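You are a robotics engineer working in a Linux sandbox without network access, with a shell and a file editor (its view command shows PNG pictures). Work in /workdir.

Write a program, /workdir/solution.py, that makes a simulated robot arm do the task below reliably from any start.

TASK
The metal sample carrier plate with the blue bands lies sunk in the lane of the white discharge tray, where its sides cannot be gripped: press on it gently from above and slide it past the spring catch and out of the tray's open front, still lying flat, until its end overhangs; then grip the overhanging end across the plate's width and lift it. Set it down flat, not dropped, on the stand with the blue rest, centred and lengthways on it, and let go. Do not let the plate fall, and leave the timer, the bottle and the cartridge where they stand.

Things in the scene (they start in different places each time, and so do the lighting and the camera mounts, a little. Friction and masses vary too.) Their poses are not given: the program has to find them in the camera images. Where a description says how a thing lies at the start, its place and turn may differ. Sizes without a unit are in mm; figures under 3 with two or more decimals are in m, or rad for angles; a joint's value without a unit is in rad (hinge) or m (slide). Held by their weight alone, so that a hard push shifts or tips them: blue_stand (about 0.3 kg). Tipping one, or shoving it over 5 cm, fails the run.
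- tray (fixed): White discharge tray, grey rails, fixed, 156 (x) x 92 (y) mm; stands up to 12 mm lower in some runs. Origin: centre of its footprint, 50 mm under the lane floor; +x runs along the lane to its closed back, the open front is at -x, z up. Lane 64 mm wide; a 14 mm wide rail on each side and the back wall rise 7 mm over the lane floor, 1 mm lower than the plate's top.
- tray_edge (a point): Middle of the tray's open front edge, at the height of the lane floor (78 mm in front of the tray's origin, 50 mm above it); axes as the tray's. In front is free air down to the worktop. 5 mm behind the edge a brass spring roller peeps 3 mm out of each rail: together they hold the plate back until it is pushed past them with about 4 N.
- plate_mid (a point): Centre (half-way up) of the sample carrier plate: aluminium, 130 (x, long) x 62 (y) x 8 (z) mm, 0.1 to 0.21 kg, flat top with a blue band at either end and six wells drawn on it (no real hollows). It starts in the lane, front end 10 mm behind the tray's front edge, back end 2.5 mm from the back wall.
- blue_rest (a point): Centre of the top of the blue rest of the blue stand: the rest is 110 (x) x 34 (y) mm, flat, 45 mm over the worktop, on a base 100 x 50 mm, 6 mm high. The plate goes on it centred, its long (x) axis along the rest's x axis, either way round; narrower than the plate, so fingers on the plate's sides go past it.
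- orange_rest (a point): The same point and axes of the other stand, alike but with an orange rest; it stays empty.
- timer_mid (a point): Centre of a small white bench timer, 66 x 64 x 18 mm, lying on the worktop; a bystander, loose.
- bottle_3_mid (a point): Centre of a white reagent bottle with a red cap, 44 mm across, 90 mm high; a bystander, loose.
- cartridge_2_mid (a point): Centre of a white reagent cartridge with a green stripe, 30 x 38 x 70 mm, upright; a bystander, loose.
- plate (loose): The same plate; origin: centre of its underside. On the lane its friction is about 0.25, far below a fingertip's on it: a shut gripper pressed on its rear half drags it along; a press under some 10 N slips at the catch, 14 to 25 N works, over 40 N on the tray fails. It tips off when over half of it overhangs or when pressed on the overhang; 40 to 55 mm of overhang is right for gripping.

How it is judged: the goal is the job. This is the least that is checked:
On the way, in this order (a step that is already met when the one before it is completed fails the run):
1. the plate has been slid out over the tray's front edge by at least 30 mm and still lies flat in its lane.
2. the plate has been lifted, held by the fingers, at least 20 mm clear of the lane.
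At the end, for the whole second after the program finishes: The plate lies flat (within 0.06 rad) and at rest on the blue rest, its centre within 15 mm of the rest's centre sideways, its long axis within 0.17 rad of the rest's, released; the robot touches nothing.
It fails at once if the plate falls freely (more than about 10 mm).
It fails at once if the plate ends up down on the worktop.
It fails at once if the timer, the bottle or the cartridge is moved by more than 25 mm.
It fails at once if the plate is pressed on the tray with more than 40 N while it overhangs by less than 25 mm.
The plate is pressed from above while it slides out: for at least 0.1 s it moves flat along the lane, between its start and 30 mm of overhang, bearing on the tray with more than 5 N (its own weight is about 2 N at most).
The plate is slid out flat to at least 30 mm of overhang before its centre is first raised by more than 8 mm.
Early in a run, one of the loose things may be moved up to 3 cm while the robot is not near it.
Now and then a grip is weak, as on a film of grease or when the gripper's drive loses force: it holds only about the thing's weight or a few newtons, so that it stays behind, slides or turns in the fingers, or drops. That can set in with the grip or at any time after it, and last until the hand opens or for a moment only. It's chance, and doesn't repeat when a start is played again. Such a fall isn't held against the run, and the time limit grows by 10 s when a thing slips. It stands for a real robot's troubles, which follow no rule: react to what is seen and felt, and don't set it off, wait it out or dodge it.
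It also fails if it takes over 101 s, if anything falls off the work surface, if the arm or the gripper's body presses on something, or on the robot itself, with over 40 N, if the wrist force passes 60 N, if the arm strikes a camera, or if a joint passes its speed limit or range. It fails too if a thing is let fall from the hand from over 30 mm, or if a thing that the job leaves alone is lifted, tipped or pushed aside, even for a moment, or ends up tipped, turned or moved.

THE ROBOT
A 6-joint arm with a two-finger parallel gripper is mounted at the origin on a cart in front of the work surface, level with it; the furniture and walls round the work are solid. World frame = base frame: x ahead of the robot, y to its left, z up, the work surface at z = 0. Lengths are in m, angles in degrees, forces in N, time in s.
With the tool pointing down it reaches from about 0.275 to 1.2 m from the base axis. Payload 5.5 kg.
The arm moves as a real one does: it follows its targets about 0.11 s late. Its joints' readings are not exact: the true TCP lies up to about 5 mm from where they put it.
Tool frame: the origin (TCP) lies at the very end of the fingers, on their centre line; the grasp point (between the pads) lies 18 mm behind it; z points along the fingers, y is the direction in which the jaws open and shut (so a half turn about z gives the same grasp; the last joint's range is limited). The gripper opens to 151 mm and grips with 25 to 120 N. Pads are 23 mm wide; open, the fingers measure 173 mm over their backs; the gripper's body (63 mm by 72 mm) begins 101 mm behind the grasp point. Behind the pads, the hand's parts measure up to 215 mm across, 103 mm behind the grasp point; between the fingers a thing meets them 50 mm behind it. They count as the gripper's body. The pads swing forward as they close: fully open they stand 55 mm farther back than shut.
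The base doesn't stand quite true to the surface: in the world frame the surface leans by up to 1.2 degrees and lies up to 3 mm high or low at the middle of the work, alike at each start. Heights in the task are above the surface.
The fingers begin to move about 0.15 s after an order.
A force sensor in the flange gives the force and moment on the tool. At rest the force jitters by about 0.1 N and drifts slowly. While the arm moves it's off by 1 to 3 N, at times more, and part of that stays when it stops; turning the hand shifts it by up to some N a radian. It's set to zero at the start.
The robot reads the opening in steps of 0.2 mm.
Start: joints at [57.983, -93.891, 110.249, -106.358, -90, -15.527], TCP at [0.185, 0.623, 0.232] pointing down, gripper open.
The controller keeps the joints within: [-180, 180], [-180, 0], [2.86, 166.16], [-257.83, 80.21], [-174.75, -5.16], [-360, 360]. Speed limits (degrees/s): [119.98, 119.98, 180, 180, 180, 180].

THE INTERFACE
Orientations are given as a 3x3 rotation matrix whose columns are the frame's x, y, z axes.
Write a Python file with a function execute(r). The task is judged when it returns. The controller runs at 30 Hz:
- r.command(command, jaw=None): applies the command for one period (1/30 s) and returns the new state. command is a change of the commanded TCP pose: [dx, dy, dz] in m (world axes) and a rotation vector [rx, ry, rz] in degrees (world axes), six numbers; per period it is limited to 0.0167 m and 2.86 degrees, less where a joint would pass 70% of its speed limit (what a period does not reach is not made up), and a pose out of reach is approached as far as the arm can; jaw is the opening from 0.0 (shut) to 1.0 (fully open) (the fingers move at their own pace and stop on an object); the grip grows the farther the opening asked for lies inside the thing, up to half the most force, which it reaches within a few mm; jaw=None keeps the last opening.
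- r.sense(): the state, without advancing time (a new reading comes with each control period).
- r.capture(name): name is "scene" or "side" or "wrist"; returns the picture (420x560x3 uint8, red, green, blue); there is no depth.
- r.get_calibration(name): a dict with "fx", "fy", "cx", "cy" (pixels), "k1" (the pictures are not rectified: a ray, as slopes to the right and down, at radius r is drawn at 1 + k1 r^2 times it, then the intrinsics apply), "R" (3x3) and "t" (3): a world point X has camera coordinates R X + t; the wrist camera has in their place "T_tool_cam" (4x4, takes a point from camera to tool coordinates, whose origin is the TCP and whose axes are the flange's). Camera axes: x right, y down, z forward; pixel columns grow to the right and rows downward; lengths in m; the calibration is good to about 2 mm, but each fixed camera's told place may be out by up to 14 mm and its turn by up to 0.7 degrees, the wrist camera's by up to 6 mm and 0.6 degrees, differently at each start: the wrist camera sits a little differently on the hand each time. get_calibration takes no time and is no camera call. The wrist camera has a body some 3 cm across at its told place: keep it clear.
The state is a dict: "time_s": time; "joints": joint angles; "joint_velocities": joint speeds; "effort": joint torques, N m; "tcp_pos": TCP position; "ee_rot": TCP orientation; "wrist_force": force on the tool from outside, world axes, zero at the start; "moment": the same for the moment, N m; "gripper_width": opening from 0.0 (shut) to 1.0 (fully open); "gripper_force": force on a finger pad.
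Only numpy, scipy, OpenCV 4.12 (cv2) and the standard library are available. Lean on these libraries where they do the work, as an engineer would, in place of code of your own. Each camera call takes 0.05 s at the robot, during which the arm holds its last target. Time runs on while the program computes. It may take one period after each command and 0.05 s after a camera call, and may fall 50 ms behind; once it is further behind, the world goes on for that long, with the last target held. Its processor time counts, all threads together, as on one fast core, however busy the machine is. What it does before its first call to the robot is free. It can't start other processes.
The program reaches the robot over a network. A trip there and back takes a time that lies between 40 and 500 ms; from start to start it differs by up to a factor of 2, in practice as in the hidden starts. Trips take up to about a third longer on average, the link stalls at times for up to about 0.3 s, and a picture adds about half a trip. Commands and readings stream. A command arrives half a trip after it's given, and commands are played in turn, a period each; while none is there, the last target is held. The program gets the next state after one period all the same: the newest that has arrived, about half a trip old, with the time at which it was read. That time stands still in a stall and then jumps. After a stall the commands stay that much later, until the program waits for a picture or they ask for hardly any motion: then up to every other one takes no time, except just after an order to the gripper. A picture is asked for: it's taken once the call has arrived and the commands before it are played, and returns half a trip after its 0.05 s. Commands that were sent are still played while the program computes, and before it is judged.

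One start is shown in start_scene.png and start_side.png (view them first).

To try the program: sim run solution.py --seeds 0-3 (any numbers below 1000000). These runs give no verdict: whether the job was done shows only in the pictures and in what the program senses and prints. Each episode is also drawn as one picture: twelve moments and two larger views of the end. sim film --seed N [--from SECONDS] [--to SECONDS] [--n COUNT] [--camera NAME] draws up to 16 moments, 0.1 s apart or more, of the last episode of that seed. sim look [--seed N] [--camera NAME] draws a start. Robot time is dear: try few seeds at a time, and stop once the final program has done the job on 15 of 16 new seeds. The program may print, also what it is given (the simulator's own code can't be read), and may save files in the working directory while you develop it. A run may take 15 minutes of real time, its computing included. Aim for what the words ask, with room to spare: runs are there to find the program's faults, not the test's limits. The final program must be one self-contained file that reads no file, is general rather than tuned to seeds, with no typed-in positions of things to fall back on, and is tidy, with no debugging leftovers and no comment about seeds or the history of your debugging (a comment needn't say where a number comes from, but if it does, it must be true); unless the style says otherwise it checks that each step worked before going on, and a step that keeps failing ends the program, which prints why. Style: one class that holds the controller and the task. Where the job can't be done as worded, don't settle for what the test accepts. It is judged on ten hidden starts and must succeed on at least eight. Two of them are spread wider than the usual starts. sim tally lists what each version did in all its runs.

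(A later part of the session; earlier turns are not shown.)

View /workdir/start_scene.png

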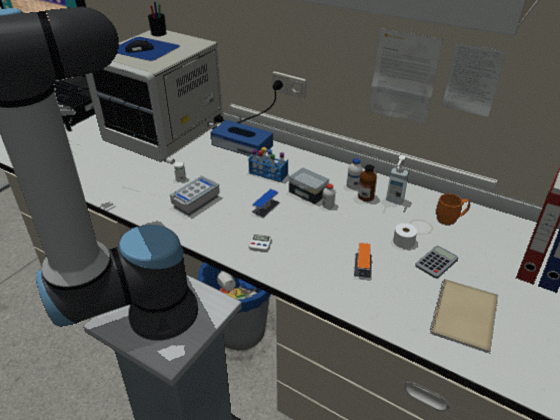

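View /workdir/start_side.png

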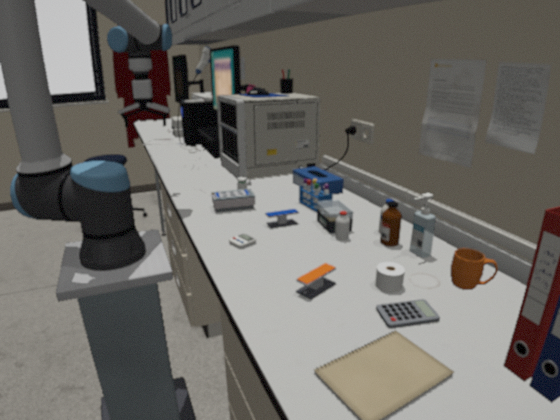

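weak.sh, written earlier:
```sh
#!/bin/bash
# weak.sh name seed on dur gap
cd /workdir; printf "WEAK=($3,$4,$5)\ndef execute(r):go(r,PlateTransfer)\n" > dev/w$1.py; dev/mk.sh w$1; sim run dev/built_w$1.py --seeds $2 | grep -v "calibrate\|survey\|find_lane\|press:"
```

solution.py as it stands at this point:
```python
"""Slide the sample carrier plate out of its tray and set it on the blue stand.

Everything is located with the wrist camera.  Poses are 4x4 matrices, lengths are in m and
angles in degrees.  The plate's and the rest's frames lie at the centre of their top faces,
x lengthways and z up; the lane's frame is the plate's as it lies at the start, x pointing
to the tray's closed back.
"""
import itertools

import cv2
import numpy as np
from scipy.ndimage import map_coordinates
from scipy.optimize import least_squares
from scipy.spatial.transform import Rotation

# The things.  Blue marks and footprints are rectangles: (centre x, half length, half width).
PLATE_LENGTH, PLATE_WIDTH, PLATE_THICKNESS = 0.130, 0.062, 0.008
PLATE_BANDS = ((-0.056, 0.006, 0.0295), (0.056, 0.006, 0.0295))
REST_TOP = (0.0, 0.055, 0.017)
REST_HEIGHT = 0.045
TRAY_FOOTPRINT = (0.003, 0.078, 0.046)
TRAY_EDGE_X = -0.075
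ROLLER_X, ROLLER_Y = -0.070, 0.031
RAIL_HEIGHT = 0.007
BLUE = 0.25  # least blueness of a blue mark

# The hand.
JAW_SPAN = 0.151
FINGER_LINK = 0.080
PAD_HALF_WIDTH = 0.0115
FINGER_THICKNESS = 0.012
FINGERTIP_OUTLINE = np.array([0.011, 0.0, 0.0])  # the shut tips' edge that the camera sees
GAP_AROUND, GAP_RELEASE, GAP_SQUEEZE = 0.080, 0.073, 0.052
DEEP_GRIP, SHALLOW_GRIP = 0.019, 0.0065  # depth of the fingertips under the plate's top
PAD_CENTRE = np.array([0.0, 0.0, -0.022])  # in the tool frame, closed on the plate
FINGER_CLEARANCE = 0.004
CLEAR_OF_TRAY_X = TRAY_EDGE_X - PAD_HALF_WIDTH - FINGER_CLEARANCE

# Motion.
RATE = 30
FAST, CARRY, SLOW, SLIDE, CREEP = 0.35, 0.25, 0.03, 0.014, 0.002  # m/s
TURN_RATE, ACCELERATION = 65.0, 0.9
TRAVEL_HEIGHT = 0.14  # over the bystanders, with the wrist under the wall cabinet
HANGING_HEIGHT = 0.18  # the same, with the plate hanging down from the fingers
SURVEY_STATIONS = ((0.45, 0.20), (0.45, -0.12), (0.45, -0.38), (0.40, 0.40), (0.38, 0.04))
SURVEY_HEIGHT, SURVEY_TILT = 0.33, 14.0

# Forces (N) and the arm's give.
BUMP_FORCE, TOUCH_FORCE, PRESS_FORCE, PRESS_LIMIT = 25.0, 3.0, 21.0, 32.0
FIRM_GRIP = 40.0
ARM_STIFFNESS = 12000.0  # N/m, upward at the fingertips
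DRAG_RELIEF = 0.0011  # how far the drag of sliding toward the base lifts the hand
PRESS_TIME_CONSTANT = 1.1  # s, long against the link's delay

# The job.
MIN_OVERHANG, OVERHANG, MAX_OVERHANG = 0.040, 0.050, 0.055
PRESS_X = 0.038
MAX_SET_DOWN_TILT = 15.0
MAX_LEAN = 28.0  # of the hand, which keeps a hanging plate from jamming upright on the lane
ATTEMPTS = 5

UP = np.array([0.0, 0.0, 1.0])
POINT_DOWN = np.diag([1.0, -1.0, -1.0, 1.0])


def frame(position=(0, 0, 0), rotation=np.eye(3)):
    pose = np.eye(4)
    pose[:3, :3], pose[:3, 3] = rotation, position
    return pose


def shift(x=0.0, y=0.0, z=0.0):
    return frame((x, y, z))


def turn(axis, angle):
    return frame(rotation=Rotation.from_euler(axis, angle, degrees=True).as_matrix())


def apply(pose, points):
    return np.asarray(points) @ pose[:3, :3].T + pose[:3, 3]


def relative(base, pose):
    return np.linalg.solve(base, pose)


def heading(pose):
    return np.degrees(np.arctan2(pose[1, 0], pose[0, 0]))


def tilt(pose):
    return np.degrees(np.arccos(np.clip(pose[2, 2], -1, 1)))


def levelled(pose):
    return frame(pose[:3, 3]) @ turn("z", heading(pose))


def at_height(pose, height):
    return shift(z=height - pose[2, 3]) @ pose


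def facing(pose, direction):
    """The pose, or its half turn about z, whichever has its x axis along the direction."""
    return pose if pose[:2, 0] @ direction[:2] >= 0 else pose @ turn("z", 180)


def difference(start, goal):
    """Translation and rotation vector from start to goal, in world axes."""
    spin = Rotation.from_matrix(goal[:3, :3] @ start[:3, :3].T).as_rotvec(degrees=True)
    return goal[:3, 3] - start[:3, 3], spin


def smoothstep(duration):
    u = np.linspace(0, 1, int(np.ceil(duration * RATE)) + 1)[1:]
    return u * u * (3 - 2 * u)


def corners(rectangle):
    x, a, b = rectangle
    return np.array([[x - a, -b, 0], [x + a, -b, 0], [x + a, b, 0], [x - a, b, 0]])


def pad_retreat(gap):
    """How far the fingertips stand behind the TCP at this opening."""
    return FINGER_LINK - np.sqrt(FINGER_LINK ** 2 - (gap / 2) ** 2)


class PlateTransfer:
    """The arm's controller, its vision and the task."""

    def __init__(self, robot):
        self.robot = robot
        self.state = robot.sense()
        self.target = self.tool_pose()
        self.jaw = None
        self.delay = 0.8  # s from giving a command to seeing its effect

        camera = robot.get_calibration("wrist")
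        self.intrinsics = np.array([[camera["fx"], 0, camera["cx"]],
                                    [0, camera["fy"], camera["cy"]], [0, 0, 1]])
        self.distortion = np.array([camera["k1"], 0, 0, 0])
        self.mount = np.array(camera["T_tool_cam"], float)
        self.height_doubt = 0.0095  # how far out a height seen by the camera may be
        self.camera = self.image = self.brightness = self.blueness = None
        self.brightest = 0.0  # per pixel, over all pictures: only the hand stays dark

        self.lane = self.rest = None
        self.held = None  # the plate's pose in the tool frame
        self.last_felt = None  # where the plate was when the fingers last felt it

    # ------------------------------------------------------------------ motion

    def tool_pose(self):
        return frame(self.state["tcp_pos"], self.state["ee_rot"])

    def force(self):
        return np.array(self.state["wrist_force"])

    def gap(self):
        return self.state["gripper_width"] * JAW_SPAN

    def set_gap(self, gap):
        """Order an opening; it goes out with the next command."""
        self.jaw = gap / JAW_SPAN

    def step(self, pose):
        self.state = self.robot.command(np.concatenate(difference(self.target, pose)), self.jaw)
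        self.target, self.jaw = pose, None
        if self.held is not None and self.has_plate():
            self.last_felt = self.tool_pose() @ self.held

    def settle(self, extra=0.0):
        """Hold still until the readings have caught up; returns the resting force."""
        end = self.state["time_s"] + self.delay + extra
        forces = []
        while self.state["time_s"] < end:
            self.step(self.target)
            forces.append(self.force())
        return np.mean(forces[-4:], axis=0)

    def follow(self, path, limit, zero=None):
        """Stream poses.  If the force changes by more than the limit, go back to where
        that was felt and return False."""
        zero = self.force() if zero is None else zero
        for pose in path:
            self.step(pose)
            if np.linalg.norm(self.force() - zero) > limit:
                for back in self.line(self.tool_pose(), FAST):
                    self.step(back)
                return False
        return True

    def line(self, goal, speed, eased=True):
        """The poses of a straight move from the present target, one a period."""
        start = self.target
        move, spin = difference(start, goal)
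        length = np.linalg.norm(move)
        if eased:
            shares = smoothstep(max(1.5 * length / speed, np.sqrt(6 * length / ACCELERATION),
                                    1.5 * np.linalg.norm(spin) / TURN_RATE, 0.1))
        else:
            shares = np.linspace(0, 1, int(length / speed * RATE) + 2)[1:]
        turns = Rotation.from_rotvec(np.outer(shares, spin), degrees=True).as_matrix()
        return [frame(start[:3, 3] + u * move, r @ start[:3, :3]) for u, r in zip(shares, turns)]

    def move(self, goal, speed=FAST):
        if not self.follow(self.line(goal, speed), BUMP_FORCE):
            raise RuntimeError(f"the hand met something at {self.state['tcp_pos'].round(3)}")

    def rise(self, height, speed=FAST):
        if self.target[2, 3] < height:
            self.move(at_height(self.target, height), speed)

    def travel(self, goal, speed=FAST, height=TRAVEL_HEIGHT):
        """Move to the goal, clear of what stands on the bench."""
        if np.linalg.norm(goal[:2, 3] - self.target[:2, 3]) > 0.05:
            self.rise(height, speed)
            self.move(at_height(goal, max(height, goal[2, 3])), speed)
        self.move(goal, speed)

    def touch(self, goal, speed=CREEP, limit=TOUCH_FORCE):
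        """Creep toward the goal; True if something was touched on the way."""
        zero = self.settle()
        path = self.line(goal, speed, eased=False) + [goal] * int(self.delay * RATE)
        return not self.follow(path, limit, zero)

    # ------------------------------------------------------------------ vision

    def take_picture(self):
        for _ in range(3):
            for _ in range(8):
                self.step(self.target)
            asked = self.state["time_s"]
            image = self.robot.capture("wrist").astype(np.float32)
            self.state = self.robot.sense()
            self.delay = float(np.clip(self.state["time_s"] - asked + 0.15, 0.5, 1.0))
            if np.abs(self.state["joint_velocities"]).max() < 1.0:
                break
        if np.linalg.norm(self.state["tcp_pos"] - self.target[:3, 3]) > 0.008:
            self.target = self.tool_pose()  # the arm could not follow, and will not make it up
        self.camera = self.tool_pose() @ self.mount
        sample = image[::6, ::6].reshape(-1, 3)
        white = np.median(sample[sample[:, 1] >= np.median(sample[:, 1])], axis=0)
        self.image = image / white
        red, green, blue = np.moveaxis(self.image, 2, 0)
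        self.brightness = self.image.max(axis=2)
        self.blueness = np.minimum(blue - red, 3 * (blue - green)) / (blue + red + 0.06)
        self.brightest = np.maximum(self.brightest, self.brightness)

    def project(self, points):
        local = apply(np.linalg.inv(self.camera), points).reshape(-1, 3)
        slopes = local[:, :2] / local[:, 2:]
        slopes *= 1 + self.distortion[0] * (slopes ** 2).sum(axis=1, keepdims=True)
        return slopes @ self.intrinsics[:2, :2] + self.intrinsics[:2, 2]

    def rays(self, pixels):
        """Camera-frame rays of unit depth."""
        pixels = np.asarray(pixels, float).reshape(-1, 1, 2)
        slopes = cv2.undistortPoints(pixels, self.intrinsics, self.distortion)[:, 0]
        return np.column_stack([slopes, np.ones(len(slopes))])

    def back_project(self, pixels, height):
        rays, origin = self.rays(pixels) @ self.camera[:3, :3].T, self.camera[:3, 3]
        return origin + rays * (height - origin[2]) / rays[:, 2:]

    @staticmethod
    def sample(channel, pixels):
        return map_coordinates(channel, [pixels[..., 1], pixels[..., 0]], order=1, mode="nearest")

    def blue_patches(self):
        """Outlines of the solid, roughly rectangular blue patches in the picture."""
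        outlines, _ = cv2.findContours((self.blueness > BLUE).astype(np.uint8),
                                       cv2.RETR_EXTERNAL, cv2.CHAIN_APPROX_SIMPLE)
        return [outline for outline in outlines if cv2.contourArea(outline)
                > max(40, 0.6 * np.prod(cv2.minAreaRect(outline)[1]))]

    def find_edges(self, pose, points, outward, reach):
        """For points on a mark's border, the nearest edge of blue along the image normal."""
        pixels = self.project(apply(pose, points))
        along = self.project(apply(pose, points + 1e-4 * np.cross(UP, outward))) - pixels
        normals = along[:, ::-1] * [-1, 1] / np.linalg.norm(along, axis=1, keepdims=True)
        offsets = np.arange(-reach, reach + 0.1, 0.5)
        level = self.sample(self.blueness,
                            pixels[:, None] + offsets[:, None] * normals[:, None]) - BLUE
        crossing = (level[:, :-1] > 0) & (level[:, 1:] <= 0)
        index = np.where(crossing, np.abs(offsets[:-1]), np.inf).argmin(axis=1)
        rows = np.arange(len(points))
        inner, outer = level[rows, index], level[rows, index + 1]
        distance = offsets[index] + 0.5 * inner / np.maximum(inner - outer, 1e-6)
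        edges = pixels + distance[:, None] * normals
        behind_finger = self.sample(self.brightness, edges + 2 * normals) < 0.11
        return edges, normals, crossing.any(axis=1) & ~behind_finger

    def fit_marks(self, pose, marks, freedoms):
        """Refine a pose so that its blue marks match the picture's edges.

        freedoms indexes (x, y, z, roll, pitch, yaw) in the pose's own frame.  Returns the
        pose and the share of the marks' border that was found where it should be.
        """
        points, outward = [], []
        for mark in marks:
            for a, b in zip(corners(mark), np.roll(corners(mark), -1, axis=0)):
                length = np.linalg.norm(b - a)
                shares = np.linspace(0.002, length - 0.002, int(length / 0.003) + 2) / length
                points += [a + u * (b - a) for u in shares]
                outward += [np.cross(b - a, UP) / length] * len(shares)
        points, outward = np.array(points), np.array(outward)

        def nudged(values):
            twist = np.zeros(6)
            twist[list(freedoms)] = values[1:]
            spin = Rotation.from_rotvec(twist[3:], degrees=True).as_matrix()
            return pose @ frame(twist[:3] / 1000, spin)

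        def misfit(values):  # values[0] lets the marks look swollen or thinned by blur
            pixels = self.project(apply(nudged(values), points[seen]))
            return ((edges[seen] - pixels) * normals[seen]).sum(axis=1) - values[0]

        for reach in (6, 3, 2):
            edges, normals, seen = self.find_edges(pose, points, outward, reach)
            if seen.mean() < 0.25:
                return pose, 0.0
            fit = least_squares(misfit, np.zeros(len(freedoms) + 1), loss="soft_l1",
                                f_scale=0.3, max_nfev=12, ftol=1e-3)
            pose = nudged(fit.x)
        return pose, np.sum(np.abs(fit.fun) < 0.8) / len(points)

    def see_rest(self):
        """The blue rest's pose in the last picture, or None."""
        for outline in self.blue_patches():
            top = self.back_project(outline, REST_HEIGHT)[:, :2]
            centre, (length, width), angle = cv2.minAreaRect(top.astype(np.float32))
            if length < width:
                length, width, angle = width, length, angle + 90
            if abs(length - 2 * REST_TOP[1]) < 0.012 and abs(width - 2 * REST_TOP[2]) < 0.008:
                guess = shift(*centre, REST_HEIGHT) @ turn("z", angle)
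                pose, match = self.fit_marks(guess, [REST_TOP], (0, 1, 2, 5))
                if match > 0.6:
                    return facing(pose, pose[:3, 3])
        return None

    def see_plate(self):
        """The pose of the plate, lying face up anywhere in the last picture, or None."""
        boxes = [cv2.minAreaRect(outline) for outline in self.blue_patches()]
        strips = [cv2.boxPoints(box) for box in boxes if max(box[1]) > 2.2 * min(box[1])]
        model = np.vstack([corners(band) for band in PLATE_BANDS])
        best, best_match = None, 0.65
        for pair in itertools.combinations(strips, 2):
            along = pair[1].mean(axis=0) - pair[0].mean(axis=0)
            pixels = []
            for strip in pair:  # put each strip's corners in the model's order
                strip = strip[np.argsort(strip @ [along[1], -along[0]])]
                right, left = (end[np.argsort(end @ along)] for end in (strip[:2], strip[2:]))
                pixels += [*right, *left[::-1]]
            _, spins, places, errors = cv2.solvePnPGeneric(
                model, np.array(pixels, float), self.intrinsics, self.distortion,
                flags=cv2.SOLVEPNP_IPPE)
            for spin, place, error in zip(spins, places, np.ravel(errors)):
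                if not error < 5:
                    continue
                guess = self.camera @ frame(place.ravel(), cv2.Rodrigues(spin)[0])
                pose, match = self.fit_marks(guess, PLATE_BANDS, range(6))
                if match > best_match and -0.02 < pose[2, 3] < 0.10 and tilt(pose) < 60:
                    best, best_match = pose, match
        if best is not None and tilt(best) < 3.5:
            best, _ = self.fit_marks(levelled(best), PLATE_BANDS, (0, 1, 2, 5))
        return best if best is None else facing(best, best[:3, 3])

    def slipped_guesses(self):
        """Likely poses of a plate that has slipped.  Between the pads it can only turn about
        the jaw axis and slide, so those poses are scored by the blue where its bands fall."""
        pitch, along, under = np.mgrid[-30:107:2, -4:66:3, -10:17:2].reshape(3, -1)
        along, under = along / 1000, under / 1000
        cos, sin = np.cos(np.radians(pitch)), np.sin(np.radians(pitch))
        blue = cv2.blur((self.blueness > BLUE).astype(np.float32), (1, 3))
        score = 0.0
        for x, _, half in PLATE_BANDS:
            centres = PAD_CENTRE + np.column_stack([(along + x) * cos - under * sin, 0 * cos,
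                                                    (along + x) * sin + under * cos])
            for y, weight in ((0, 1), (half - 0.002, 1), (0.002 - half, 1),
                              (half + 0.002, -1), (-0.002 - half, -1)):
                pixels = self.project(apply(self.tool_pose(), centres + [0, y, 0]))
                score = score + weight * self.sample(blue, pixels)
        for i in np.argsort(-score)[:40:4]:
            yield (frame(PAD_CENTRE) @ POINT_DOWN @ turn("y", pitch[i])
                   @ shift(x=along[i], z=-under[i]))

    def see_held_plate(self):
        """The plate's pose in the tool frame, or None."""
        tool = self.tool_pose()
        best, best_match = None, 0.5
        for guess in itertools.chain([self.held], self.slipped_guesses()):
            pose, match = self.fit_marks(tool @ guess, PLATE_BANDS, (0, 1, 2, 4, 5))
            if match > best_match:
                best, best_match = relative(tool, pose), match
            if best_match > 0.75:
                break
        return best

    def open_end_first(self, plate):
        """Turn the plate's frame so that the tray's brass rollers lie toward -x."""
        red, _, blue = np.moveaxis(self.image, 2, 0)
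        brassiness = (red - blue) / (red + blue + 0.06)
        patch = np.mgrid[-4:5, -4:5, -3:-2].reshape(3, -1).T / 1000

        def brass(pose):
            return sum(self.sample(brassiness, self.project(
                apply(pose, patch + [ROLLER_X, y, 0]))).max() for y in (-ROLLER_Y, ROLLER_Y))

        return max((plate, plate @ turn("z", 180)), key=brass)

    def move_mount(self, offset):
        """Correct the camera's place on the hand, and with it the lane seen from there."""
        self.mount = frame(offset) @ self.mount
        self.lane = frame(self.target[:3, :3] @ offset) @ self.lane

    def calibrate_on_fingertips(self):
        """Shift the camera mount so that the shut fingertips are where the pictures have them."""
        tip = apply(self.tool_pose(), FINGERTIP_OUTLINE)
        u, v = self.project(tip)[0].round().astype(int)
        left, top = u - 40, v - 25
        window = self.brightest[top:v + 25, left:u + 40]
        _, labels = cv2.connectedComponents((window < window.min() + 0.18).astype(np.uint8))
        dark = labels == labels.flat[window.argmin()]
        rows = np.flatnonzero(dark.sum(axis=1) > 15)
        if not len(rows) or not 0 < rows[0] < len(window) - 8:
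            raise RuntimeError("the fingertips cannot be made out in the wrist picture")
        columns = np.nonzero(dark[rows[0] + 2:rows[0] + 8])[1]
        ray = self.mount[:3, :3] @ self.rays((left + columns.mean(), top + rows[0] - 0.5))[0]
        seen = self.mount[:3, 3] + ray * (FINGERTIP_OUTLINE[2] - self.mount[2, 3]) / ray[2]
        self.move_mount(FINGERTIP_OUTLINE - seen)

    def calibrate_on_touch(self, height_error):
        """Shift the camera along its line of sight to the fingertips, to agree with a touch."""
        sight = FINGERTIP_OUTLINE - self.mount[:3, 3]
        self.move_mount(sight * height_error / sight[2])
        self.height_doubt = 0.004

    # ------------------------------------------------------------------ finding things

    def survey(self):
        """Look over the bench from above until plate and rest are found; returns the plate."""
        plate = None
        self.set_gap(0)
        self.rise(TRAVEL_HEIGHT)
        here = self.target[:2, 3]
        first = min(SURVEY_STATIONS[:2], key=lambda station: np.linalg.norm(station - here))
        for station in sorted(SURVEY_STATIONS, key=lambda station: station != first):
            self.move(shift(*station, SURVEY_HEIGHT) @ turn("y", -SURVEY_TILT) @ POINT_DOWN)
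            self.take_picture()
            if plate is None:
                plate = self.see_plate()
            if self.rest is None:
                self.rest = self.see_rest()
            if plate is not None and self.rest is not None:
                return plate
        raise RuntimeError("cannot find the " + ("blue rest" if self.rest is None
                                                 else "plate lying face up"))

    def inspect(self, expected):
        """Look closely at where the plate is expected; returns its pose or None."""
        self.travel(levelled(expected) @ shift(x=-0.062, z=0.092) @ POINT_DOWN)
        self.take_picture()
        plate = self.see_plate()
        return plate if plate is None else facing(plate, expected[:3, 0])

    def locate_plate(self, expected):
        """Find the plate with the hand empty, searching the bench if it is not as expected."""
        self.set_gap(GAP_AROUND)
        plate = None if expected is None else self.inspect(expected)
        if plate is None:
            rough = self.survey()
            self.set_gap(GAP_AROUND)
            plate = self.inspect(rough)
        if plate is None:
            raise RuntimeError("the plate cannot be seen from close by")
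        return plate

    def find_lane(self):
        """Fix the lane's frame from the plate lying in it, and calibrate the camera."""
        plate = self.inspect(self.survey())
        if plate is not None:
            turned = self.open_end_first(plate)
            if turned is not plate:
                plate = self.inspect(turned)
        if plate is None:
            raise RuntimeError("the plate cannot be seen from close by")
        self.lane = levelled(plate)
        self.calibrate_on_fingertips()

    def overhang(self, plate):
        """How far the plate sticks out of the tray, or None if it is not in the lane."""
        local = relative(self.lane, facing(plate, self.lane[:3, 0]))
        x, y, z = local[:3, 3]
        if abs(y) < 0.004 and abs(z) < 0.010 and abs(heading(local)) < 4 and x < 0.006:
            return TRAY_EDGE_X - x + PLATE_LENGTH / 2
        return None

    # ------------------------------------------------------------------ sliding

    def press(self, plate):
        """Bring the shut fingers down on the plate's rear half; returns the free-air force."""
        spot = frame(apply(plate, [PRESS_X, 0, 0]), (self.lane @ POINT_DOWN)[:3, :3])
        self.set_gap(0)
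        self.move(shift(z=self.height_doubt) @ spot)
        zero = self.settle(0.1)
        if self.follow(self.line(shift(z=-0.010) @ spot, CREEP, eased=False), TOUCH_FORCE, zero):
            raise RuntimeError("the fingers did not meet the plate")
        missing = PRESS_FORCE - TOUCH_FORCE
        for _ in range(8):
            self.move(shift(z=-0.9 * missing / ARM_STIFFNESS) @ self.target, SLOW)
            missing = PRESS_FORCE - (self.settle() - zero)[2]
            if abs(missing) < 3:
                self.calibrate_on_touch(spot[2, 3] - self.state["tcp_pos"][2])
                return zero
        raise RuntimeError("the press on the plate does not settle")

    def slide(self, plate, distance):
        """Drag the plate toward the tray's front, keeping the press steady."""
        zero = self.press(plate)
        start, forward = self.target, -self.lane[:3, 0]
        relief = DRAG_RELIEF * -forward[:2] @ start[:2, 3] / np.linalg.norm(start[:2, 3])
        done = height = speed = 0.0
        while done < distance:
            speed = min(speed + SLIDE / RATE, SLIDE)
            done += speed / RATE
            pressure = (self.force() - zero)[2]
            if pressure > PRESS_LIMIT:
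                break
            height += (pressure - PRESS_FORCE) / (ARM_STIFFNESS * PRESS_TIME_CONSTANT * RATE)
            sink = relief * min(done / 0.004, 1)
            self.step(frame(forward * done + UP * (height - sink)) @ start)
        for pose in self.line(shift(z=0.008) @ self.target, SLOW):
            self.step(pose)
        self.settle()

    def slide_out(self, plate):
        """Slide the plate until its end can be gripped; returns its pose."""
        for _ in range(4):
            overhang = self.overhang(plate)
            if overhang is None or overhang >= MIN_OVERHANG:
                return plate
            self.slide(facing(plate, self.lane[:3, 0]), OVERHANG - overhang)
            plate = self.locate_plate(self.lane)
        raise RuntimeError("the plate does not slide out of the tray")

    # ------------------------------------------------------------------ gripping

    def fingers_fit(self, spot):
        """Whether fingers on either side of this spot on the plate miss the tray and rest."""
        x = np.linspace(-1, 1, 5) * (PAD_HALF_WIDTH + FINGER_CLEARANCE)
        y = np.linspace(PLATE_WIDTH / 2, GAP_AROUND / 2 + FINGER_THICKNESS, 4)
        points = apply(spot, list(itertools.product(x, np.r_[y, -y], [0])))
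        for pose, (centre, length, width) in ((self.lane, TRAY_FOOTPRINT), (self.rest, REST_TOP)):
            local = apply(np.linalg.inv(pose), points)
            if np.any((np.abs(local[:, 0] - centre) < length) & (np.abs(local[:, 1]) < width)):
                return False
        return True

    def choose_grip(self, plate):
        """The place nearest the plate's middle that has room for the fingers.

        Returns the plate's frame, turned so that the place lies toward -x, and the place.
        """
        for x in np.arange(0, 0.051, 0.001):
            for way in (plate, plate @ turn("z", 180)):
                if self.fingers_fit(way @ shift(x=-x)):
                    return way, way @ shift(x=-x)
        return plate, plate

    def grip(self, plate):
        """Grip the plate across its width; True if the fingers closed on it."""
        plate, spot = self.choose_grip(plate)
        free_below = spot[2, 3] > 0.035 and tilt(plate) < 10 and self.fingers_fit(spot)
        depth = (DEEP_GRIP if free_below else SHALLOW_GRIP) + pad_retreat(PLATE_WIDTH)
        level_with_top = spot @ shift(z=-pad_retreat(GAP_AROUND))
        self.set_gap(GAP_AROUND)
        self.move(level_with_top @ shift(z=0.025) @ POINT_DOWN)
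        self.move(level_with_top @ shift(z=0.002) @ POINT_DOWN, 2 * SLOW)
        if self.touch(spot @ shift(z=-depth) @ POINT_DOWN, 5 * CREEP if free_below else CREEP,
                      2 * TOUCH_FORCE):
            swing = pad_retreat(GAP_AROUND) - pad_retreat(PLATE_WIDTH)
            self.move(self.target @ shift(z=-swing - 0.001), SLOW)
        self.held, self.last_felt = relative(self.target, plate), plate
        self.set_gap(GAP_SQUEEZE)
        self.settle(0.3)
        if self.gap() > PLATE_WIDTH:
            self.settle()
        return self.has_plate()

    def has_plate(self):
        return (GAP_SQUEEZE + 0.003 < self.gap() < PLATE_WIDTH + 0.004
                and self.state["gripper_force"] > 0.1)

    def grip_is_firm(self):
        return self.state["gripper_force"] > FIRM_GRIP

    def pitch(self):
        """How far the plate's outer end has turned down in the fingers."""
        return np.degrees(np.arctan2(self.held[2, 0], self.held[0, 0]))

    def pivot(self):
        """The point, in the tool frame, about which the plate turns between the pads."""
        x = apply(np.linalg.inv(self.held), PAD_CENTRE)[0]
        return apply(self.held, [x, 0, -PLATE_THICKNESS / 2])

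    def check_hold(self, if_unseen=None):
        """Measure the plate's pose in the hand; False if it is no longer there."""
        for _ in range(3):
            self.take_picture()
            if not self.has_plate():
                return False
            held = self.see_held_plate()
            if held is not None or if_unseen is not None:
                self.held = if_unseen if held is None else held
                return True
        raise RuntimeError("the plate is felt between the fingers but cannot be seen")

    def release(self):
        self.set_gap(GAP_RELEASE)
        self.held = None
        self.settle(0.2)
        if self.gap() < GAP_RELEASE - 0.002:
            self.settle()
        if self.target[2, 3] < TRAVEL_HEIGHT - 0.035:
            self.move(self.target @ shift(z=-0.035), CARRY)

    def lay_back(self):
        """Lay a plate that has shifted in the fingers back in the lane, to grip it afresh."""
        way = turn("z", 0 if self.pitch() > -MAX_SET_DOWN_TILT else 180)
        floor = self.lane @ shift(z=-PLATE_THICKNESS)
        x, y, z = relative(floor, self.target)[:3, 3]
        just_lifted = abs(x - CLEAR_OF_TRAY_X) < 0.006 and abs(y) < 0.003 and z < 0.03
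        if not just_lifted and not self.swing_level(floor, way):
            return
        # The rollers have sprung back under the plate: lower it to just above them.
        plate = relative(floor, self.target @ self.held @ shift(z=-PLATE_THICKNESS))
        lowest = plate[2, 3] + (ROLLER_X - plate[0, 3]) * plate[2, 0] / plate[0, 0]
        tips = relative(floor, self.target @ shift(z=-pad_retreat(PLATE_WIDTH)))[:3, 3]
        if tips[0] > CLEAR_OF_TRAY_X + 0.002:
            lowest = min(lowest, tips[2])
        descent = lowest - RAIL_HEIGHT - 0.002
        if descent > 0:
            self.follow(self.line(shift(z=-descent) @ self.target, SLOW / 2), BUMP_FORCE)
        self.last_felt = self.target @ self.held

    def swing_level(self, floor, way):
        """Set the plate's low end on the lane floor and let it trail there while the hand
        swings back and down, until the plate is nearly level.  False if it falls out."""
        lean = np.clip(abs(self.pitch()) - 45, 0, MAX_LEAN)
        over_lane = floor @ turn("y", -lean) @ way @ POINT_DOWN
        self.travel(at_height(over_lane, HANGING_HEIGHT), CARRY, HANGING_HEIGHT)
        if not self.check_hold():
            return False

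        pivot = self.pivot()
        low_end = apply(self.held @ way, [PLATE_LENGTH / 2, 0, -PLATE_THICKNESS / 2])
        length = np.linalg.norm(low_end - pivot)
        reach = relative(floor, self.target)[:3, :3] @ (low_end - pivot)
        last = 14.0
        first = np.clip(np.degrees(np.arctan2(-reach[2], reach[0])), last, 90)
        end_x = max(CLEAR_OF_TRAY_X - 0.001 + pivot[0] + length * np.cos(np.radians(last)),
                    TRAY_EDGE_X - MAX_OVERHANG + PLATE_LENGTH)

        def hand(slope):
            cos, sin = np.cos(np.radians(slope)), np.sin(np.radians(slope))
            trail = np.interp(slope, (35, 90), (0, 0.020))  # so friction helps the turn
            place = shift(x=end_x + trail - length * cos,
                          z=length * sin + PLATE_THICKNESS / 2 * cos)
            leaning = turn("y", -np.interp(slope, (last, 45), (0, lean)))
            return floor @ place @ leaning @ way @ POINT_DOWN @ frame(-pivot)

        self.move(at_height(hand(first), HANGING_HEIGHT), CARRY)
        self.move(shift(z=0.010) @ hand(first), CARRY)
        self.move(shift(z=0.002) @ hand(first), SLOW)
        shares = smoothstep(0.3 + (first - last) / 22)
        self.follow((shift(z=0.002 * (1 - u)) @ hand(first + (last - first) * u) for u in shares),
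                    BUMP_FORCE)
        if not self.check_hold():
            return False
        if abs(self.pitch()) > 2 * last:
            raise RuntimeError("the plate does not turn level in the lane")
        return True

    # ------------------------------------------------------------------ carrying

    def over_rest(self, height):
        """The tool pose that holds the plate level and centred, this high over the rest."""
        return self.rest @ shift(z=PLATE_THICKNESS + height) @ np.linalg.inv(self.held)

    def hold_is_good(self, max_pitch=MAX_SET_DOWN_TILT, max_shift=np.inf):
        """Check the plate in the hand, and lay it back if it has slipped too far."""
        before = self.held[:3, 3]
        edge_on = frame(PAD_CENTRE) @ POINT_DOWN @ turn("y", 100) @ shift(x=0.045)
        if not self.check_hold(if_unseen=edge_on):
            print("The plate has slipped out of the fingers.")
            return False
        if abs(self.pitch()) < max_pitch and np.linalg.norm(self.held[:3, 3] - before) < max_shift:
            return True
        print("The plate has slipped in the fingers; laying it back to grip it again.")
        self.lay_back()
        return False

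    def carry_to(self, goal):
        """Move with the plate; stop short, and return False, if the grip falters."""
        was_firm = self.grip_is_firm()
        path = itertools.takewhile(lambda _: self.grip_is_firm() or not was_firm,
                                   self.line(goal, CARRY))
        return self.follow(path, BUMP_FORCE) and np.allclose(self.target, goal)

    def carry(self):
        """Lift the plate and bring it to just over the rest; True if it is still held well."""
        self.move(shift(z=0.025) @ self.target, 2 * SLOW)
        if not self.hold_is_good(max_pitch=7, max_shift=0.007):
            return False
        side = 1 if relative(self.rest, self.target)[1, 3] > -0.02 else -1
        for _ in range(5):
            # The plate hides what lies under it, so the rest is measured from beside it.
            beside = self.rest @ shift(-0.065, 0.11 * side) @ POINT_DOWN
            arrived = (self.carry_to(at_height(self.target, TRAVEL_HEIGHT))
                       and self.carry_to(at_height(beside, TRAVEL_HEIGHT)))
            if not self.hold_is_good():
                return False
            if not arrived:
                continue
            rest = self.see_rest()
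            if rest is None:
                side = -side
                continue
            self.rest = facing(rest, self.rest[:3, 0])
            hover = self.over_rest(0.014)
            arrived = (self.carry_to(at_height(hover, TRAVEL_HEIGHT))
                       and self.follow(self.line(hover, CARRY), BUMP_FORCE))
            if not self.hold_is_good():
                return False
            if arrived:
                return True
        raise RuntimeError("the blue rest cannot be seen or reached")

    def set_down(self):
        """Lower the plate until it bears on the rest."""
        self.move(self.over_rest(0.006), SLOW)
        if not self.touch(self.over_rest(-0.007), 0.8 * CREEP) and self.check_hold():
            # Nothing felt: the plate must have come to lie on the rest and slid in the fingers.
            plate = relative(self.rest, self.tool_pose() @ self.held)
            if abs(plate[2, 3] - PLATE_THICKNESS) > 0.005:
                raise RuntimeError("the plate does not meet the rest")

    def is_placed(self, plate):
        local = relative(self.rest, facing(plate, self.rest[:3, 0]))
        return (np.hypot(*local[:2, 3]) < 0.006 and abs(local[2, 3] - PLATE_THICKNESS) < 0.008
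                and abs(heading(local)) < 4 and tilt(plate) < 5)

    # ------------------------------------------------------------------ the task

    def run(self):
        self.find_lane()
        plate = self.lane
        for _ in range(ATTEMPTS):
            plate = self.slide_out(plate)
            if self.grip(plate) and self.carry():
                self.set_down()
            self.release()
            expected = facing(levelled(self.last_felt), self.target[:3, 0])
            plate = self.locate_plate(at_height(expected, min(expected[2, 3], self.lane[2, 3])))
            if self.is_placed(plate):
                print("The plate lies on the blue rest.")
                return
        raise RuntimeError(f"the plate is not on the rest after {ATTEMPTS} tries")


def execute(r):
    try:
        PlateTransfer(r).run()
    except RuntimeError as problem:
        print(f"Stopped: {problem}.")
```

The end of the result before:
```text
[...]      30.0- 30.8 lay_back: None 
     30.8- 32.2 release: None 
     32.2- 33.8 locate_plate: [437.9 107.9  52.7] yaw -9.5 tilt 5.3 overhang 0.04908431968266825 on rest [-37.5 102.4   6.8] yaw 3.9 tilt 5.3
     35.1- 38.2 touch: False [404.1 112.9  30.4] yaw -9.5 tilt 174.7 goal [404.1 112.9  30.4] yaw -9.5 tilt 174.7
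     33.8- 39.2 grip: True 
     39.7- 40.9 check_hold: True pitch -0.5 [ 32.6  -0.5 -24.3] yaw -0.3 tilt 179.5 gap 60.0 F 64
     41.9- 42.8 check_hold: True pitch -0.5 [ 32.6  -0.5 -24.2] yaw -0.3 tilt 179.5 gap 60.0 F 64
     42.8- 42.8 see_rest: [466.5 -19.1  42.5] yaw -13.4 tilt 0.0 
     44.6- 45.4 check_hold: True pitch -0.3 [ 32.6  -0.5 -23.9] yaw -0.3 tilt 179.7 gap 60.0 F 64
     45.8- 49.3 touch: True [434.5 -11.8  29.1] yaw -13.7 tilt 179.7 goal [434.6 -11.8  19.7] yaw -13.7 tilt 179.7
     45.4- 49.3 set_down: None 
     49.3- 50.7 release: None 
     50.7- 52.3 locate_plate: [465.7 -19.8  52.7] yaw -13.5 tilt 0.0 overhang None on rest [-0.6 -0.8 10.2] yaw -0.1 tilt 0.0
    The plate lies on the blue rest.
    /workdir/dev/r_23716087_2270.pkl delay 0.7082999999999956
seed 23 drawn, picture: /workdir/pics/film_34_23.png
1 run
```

```bash
cd /workdir; python3 - <<'E'
import pickle,cv2,numpy as np
ims=[]
for f,idx in(('dev/r_23661588_2247.pkl',(4,5)),('dev/r_23622901_2224.pkl',(6,7)),('dev/r_23394860_2086.pkl',(6,7))):
    pics,log=pickle.load(open(f,'rb'))
    for i in idx: ims.append(cv2.resize(pics[i][1][170:300,205:375,::-1],None,fx=4.5,fy=4.5,interpolation=cv2.INTER_CUBIC))
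cv2.imwrite('dev/v.png',np.vstack([np.hstack(ims[i:i+2]) for i in (0,2,4)]))
E
```

View /workdir/dev/v.png

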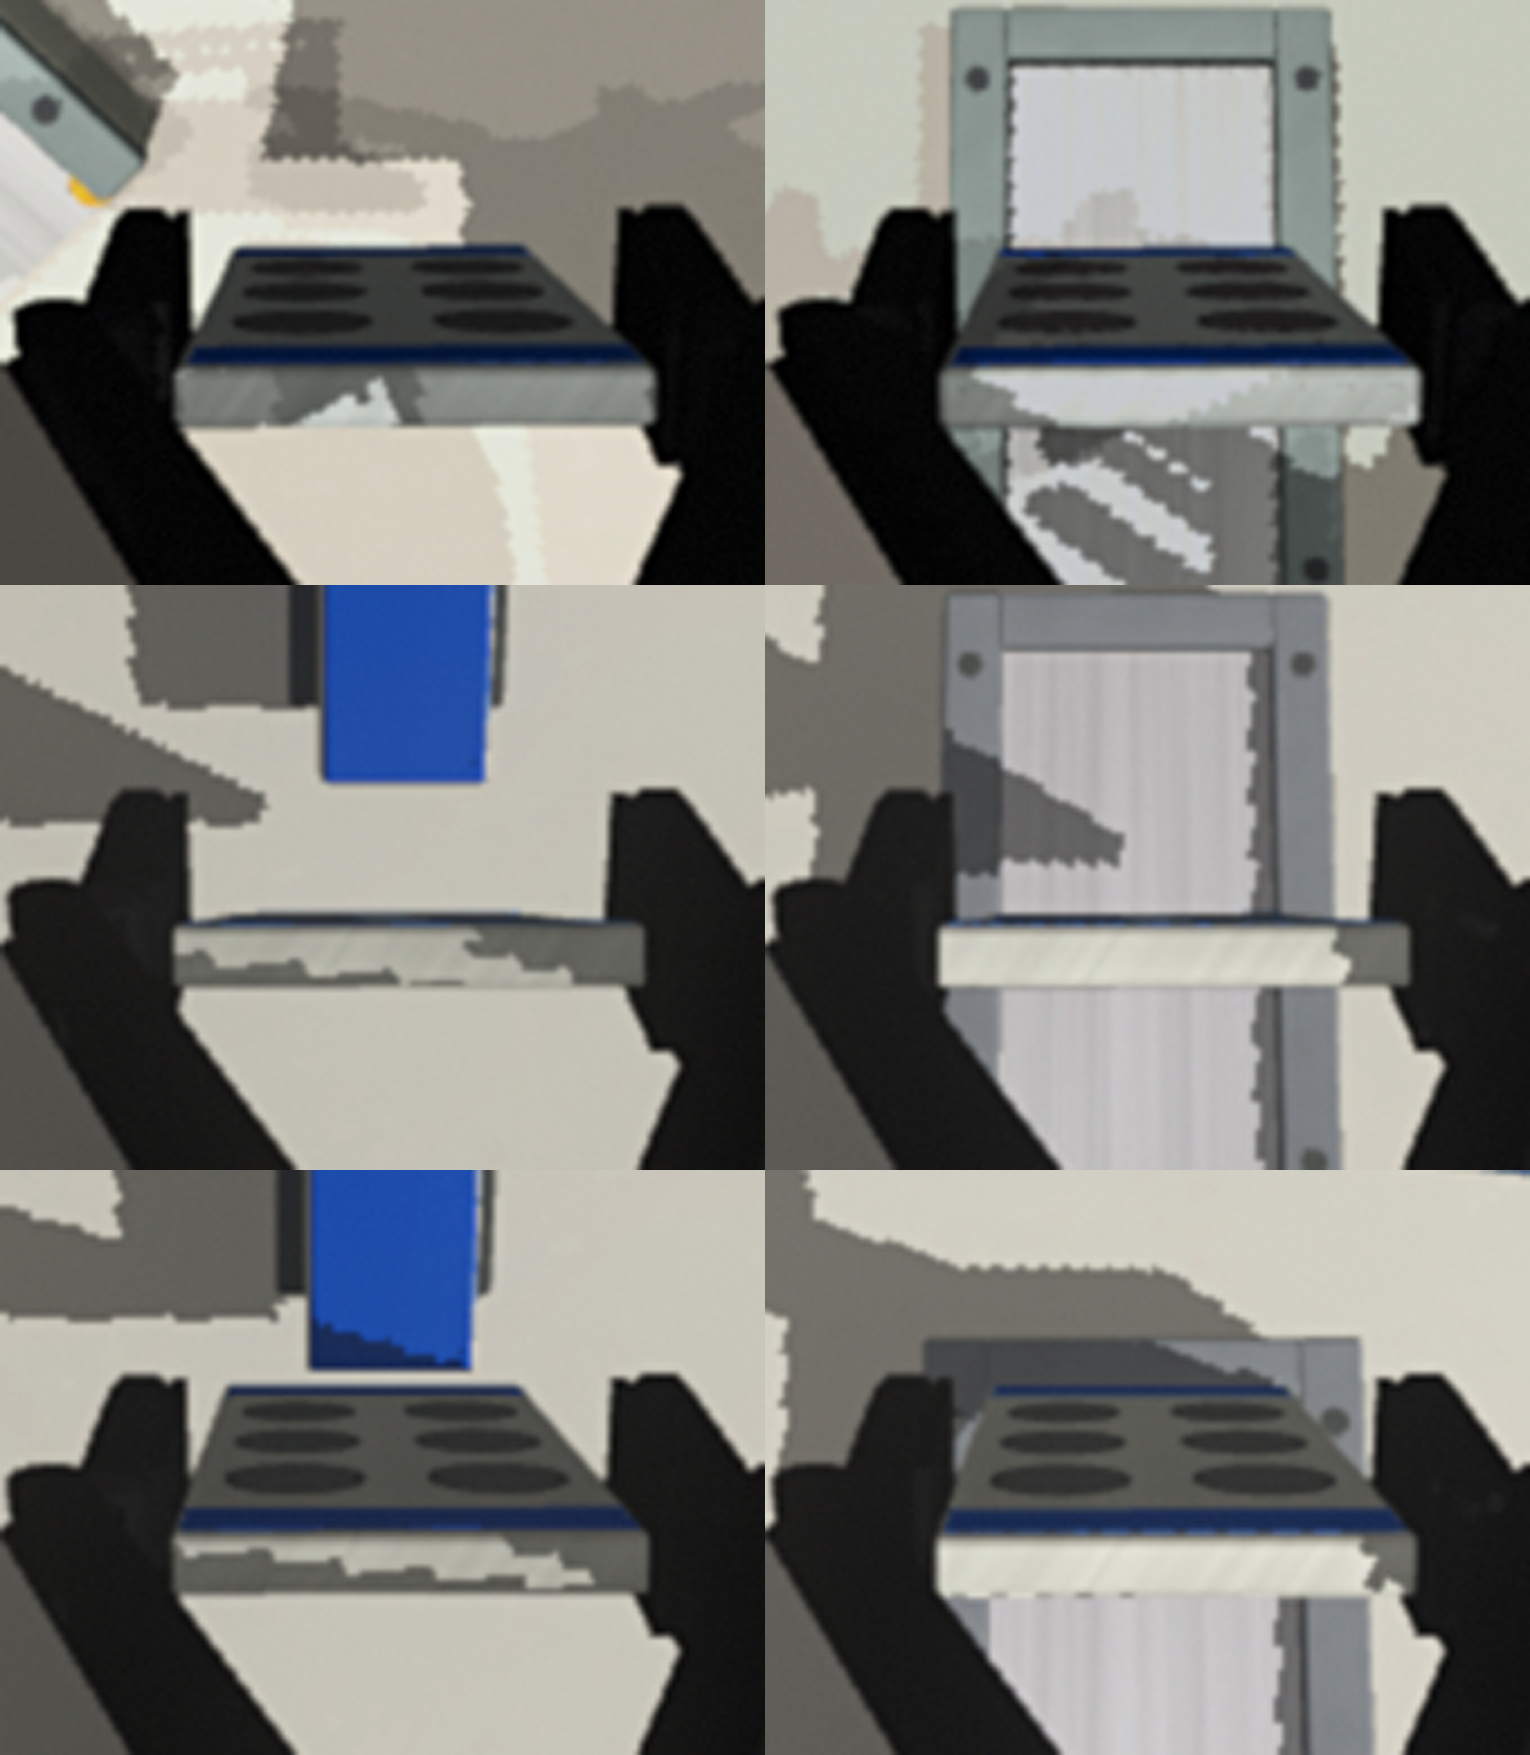

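```bash
cd /workdir; python3 - <<'E'
s=open('solution.py').read()
def rep(a,b):
    global s
    assert s.count(a)==1,a
    s=s.replace(a,b)
def between(a,b,new):
    global s
    i=s.index(a);j=s.index(b,i);s=s[:i]+new+s[j:]
rep("np.mgrid[-30:107:2,","np.mgrid[-30:93:2,")
rep("best, best_match = None, 0.5\n","best, best_match = None, 0.65\n")
between("    def check_hold(self","    def release(self",'''    def check_hold(self):
        """Measure the plate's pose in the hand; False if it is no longer there.  A plate that
        is felt but not seen is taken to hang straight down, edge-on to the camera."""
        self.take_picture()
        if not self.has_plate():
            return False
        held = self.see_held_plate()
        edge_on = frame(PAD_CENTRE) @ POINT_DOWN @ turn("y", 100) @ shift(x=0.045)
        self.held = edge_on if held is None else held
        return True

''')
rep('''        edge_on = frame(PAD_CENTRE) @ POINT_DOWN @ turn("y", 100) @ shift(x=0.045)
        if not self.check_hold(if_unseen=edge_on):
''','''        if not self.check_hold():
''')
between("    def swing_level(self","    # ------------------------------------------------------------------ carrying",'''    def swing_level(self, floor, way):
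        """Set the plate's low end on the lane floor and swing the hand back and down about it,
        until the plate is nearly level.  False if it falls out."""
        lean = np.clip(abs(self.pitch()) - 45, 0, MAX_LEAN)
        last = 14.0

        def hand(slope, length):
            """The tool pose for a plate reaching this far from the pivot, at this slope."""
            cos, sin = np.cos(np.radians(slope)), np.sin(np.radians(slope))
            final_x = max(CLEAR_OF_TRAY_X - 0.001 + pivot[0] + length * np.cos(np.radians(last)),
                          TRAY_EDGE_X - MAX_OVERHANG + PLATE_LENGTH)
            # While the plate is steep its end trails, so that friction helps to turn it.
            end_x = np.interp(slope, (last, 45, 90), (final_x, -0.025, -0.005))
            place = shift(x=end_x - length * cos, z=length * sin + PLATE_THICKNESS / 2 * cos)
            leaning = turn("y", -np.interp(slope, (last, 45), (0, lean)))
            return floor @ place @ leaning @ way @ POINT_DOWN @ frame(-pivot)

        pivot = self.pivot()
        self.travel(at_height(hand(90, 0), HANGING_HEIGHT), CARRY, HANGING_HEIGHT)
        if not self.check_hold():
            return False
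        pivot = self.pivot()
        if abs(self.pitch()) > 85:  # too steep to see how far down it reaches: feel for it
            self.move(hand(90, 0.133), CARRY)
            self.touch(hand(90, 0.092), 1.6 * CREEP)
            first, length = 90.0, relative(floor, self.target @ frame(pivot))[2, 3]
        else:
            low_end = apply(self.held @ way, [PLATE_LENGTH / 2, 0, -PLATE_THICKNESS / 2])
            reach = relative(floor, self.target)[:3, :3] @ (low_end - pivot)
            first = np.clip(np.degrees(np.arctan2(-reach[2], reach[0])), last, 90)
            length = np.linalg.norm(reach)
            self.move(at_height(hand(first, length), HANGING_HEIGHT), CARRY)
            self.move(shift(z=0.010) @ hand(first, length), CARRY)
        self.move(shift(z=0.001) @ hand(first, length), SLOW)
        slopes = first + (last - first) * smoothstep(0.6 + (first - last) / 22)
        self.follow((shift(z=0.001) @ hand(slope, length) for slope in slopes), BUMP_FORCE)
        if not self.check_hold():
            return False
        if abs(self.pitch()) > 2 * last:
            raise RuntimeError("the plate does not turn level in the lane")
        return True

''')
rep("MIN_OVERHANG, OVERHANG, MAX_OVERHANG = 0.040, 0.050, 0.055","MIN_OVERHANG, OVERHANG, MAX_OVERHANG = 0.040, 0.050, 0.055\nREGRIP_OVERHANG = 0.032  # room enough for the pads on a plate that has been laid back")
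rep('''    def slide_out(self, plate):
        """Slide the plate until its end can be gripped; returns its pose."""''','''    def slide_out(self, plate, enough):
        """If the plate lies in the lane, slide it until it overhangs enough; returns its pose."""''')
rep("overhang >= MIN_OVERHANG","overhang >= enough")
rep("""        for _ in range(ATTEMPTS):
            plate = self.slide_out(plate)
""","""        for attempt in range(ATTEMPTS):
            plate = self.slide_out(plate, REGRIP_OVERHANG if attempt else MIN_OVERHANG)
""")
open('solution.py','w').write(s)
E
dev/weak.sh K 20 2 0.1 0.3 0.06198; dev/weak.sh M 22 1 1.3 99 0.06194; dev/weak.sh N 24 1 1.6 0.2 0.06198
```

```text
seed 20: ran (63.68 s, 0.19 s of it while the program computed)
  peaks (forces smoothed over 0.04 s; joint_speed as a share of its limit): {'wrist_N': 22.27, 'joint_speed': 0.46}
  printed:
      5.7-  5.7 see_rest: [ 440.4 -347.8   42.6] yaw -16.4 tilt 0.0 
      8.5- 25.0 slide: None 
     25.0- 27.2 locate_plate: [506.1 198.5  46.7] yaw 10.8 tilt 0.0 overhang 0.049362052527889555 on rest [-91.6 542.5   4.1] yaw 27.3 tilt 0.0
     28.6- 32.4 touch: False [474.6 192.5  21.5] yaw 10.8 tilt 180.0 goal [474.6 192.5  21.5] yaw 10.8 tilt 180.0
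     27.2- 33.8 grip: True 
     34.3- 35.4 check_hold: False pitch -0.0 [ 32.   -0.  -25.3] yaw -0.0 tilt 180.0 gap 52.0 F 0
    The plate has slipped out of the fingers.
     35.4- 37.0 release: None 
     37.0- 38.7 locate_plate: [505.5 198.9  47.1] yaw 9.8 tilt 0.0 overhang 0.049856062956188066 on rest [-92.3 542.7   4.5] yaw 26.2 tilt 0.0
     40.2- 43.7 touch: False [474.  193.5  21.9] yaw 9.8 tilt 180.0 goal [474.  193.5  21.9] yaw 9.8 tilt 180.0
     38.7- 44.9 grip: True 
     45.4- 46.6 check_hold: True pitch -0.4 [ 32.7  -0.5 -24.6] yaw 0.2 tilt 179.6 gap 60.0 F 64
     50.0- 51.1 check_hold: True pitch -0.3 [ 32.7  -0.5 -24.5] yaw 0.2 tilt 179.7 gap 60.0 F 64
     51.1- 51.1 see_rest: [ 444.  -345.2   43.4] yaw -16.5 tilt 0.0 
     52.8- 54.0 check_hold: True pitch -0.4 [ 32.7  -0.5 -24.5] yaw 0.2 tilt 179.6 gap 60.0 F 64
     54.3- 58.5 touch: True [ 412.4 -336.5   29.3] yaw -16.3 tilt 179.6 goal [ 412.4 -336.5   20.1] yaw -16.3 tilt 179.6
     54.0- 58.5 set_down: None 
     58.5- 60.2 release: None 
     60.2- 62.0 locate_plate: [ 443.2 -345.1   53.6] yaw -16.5 tilt 0.0 overhang None on rest [-0.8 -0.1 10.2] yaw -0.0 tilt 0.0
    The plate lies on the blue rest.
    /workdir/dev/r_23827343_2333.pkl delay 0.9666999999999973
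seed 20 drawn, picture: /workdir/pics/film_35_20.png
1 run
seed 22: ran (70.1 s, 0.36 s of it while the program computed)
  peaks (forces smoothed over 0.04 s; joint_speed as a share of its limit): {'wrist_N': 20.86, 'joint_speed': 0.33}
  printed:
      2.8-  2.8 see_rest: [ 509.2 -109.9   47.9] yaw -27.1 tilt 0.0 
      5.1- 17.8 slide: None 
     17.8- 19.4 locate_plate: [514.9 115.9  45.9] yaw 17.1 tilt 0.0 overhang 0.04886847820372495 on rest [-97.8 203.6  -2. ] yaw 44.2 tilt 0.0
     20.9- 23.9 touch: False [483.3 106.1  20.6] yaw 17.1 tilt 180.0 goal [483.3 106.1  20.6] yaw 17.1 tilt 180.0
     19.4- 24.9 grip: True 
     25.5- 26.3 check_hold: True pitch -0.5 [ 32.5  -0.6 -25.7] yaw -0.4 tilt 179.5 gap 60.0 F 64
       << weaken at 27.5667
     28.2- 28.9 check_hold: True pitch 100.0 [-7.8  0.  22.3] yaw 180.0 tilt 80.0 gap 62.0 F 4
    The plate has slipped in the fingers; laying it back to grip it again.
     30.9- 31.6 check_hold: True pitch 100.0 [-7.8  0.  22.3] yaw 180.0 tilt 80.0 gap 62.0 F 4
     32.1- 39.7 touch: True [579.6 136.7 134.4] yaw 17.6 tilt 152.0 goal [579.6 136.7 113.6] yaw 17.6 tilt 152.0
     43.8- 44.6 check_hold: True pitch 10.1 [ 38.7  -0.6 -10.2] yaw -0.3 tilt 169.9 gap 62.0 F 3
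     28.9- 44.6 swing_level: True 
     28.9- 45.2 lay_back: None 
     45.2- 46.6 release: None 
     46.6- 48.1 locate_plate: [520.4 118.2  53. ] yaw 18.0 tilt 4.1 overhang 0.042856915827487324 on rest [-93.9 208.2   5.1] yaw 45.1 tilt 4.1
     49.4- 52.4 touch: False [481.9 105.2  30.5] yaw 18.0 tilt 175.9 goal [481.9 105.2  30.5] yaw 18.0 tilt 175.9
     48.1- 53.4 grip: True 
     54.1- 54.8 check_hold: True pitch 0.4 [ 38.9  -0.6 -22.5] yaw -0.3 tilt 179.6 gap 59.7 F 67
     56.6- 57.4 check_hold: True pitch 0.4 [ 38.9  -0.6 -22.4] yaw -0.3 tilt 179.6 gap 59.7 F 67
     57.4- 57.4 see_rest: [ 527.2 -121.4   46.3] yaw -26.7 tilt 0.0 
     59.2- 59.9 check_hold: True pitch 0.4 [ 38.9  -0.6 -22.5] yaw -0.3 tilt 179.6 gap 59.7 F 67
     60.3- 65.7 touch: True [ 492.5 -104.3   30.8] yaw -27.1 tilt 179.6 goal [ 492.5 -104.3   24.6] yaw -27.1 tilt 179.6
     59.9- 65.7 set_down: None 
     65.7- 67.1 release: None 
     67.1- 68.5 locate_plate: [ 527.9 -122.3   54.3] yaw -26.8 tilt 0.0 overhang None on rest [ 1.  -0.5  8. ] yaw -0.0 tilt 0.0
    The plate lies on the blue rest.
    /workdir/dev/r_23888592_2361.pkl delay 0.591599999999994
seed 22 drawn, picture: /workdir/pics/film_36_22.png
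1 run
seed 24: ran (70.43 s, 0.17 s of it while the program computed)
  peaks (forces smoothed over 0.04 s; joint_speed as a share of its limit): {'wrist_N': 22.05, 'joint_speed': 0.46}
  printed:
      5.3-  5.3 see_rest: [ 485.4 -413.2   43.5] yaw -10.3 tilt 0.0 
      8.0- 20.9 slide: None 
     20.9- 22.6 locate_plate: [439.4 201.3  50.6] yaw 10.0 tilt 0.0 overhang 0.04906476655067309 on rest [-155.4  596.3    7.1] yaw 20.4 tilt 0.0
     24.0- 27.4 touch: False [407.9 195.7  25.4] yaw 10.0 tilt 180.0 goal [407.9 195.7  25.4] yaw 10.0 tilt 180.0
     22.6- 28.6 grip: True 
     29.1- 30.2 check_hold: True pitch -0.7 [ 31.9  -0.1 -25.6] yaw -0.0 tilt 179.3 gap 60.0 F 64
       << weaken at 31.7417
     32.5- 33.3 check_hold: True pitch 60.5 [19.2 -0.2 12.5] yaw -0.9 tilt 119.5 gap 60.2 F 65
    The plate has slipped in the fingers; laying it back to grip it again.
     35.6- 36.5 check_hold: True pitch 60.6 [19.4 -0.3 12.1] yaw -0.7 tilt 119.4 gap 60.2 F 65
     40.5- 41.4 check_hold: True pitch 13.8 [ 35.8  -0.2 -13.7] yaw -0.4 tilt 166.2 gap 60.0 F 63
     33.3- 41.4 swing_level: True 
     33.3- 42.3 lay_back: None 
     42.3- 44.0 release: None 
     44.0- 45.6 locate_plate: [443.1 202.2  57.4] yaw 10.7 tilt 4.1 overhang 0.045244883970615 on rest [-151.9  597.8   13.9] yaw 21.0 tilt 4.1
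     46.9- 50.4 touch: False [406.1 194.9  34.7] yaw 10.7 tilt 175.9 goal [406.1 194.9  34.7] yaw 10.7 tilt 175.9
     45.6- 51.7 grip: True 
     52.3- 53.3 check_hold: True pitch 0.2 [ 35.7  -0.  -24.3] yaw 0.0 tilt 179.8 gap 60.0 F 64
     57.0- 58.0 check_hold: True pitch 0.2 [ 35.7  -0.  -24.2] yaw -0.0 tilt 179.8 gap 60.0 F 64
     58.0- 58.0 see_rest: [ 479.9 -417.4   44.5] yaw -10.3 tilt 0.0 
     59.8- 60.7 check_hold: True pitch 0.1 [ 35.7  -0.  -24.3] yaw -0.0 tilt 179.9 gap 60.0 F 64
     61.1- 65.5 touch: True [ 444.8 -411.2   29.7] yaw -10.3 tilt 179.9 goal [ 444.8 -411.1   21.2] yaw -10.3 tilt 179.9
     60.7- 65.5 set_down: None 
     65.5- 67.1 release: None 
     67.1- 68.8 locate_plate: [ 479.8 -417.4   54.4] yaw -10.3 tilt 0.0 overhang None on rest [-0.1 -0.1  9.9] yaw -0.1 tilt 0.0
    The plate lies on the blue rest.
    /workdir/dev/r_23957078_2385.pkl delay 0.775
seed 24 drawn, picture: /workdir/pics/film_37_24.png
1 run
```

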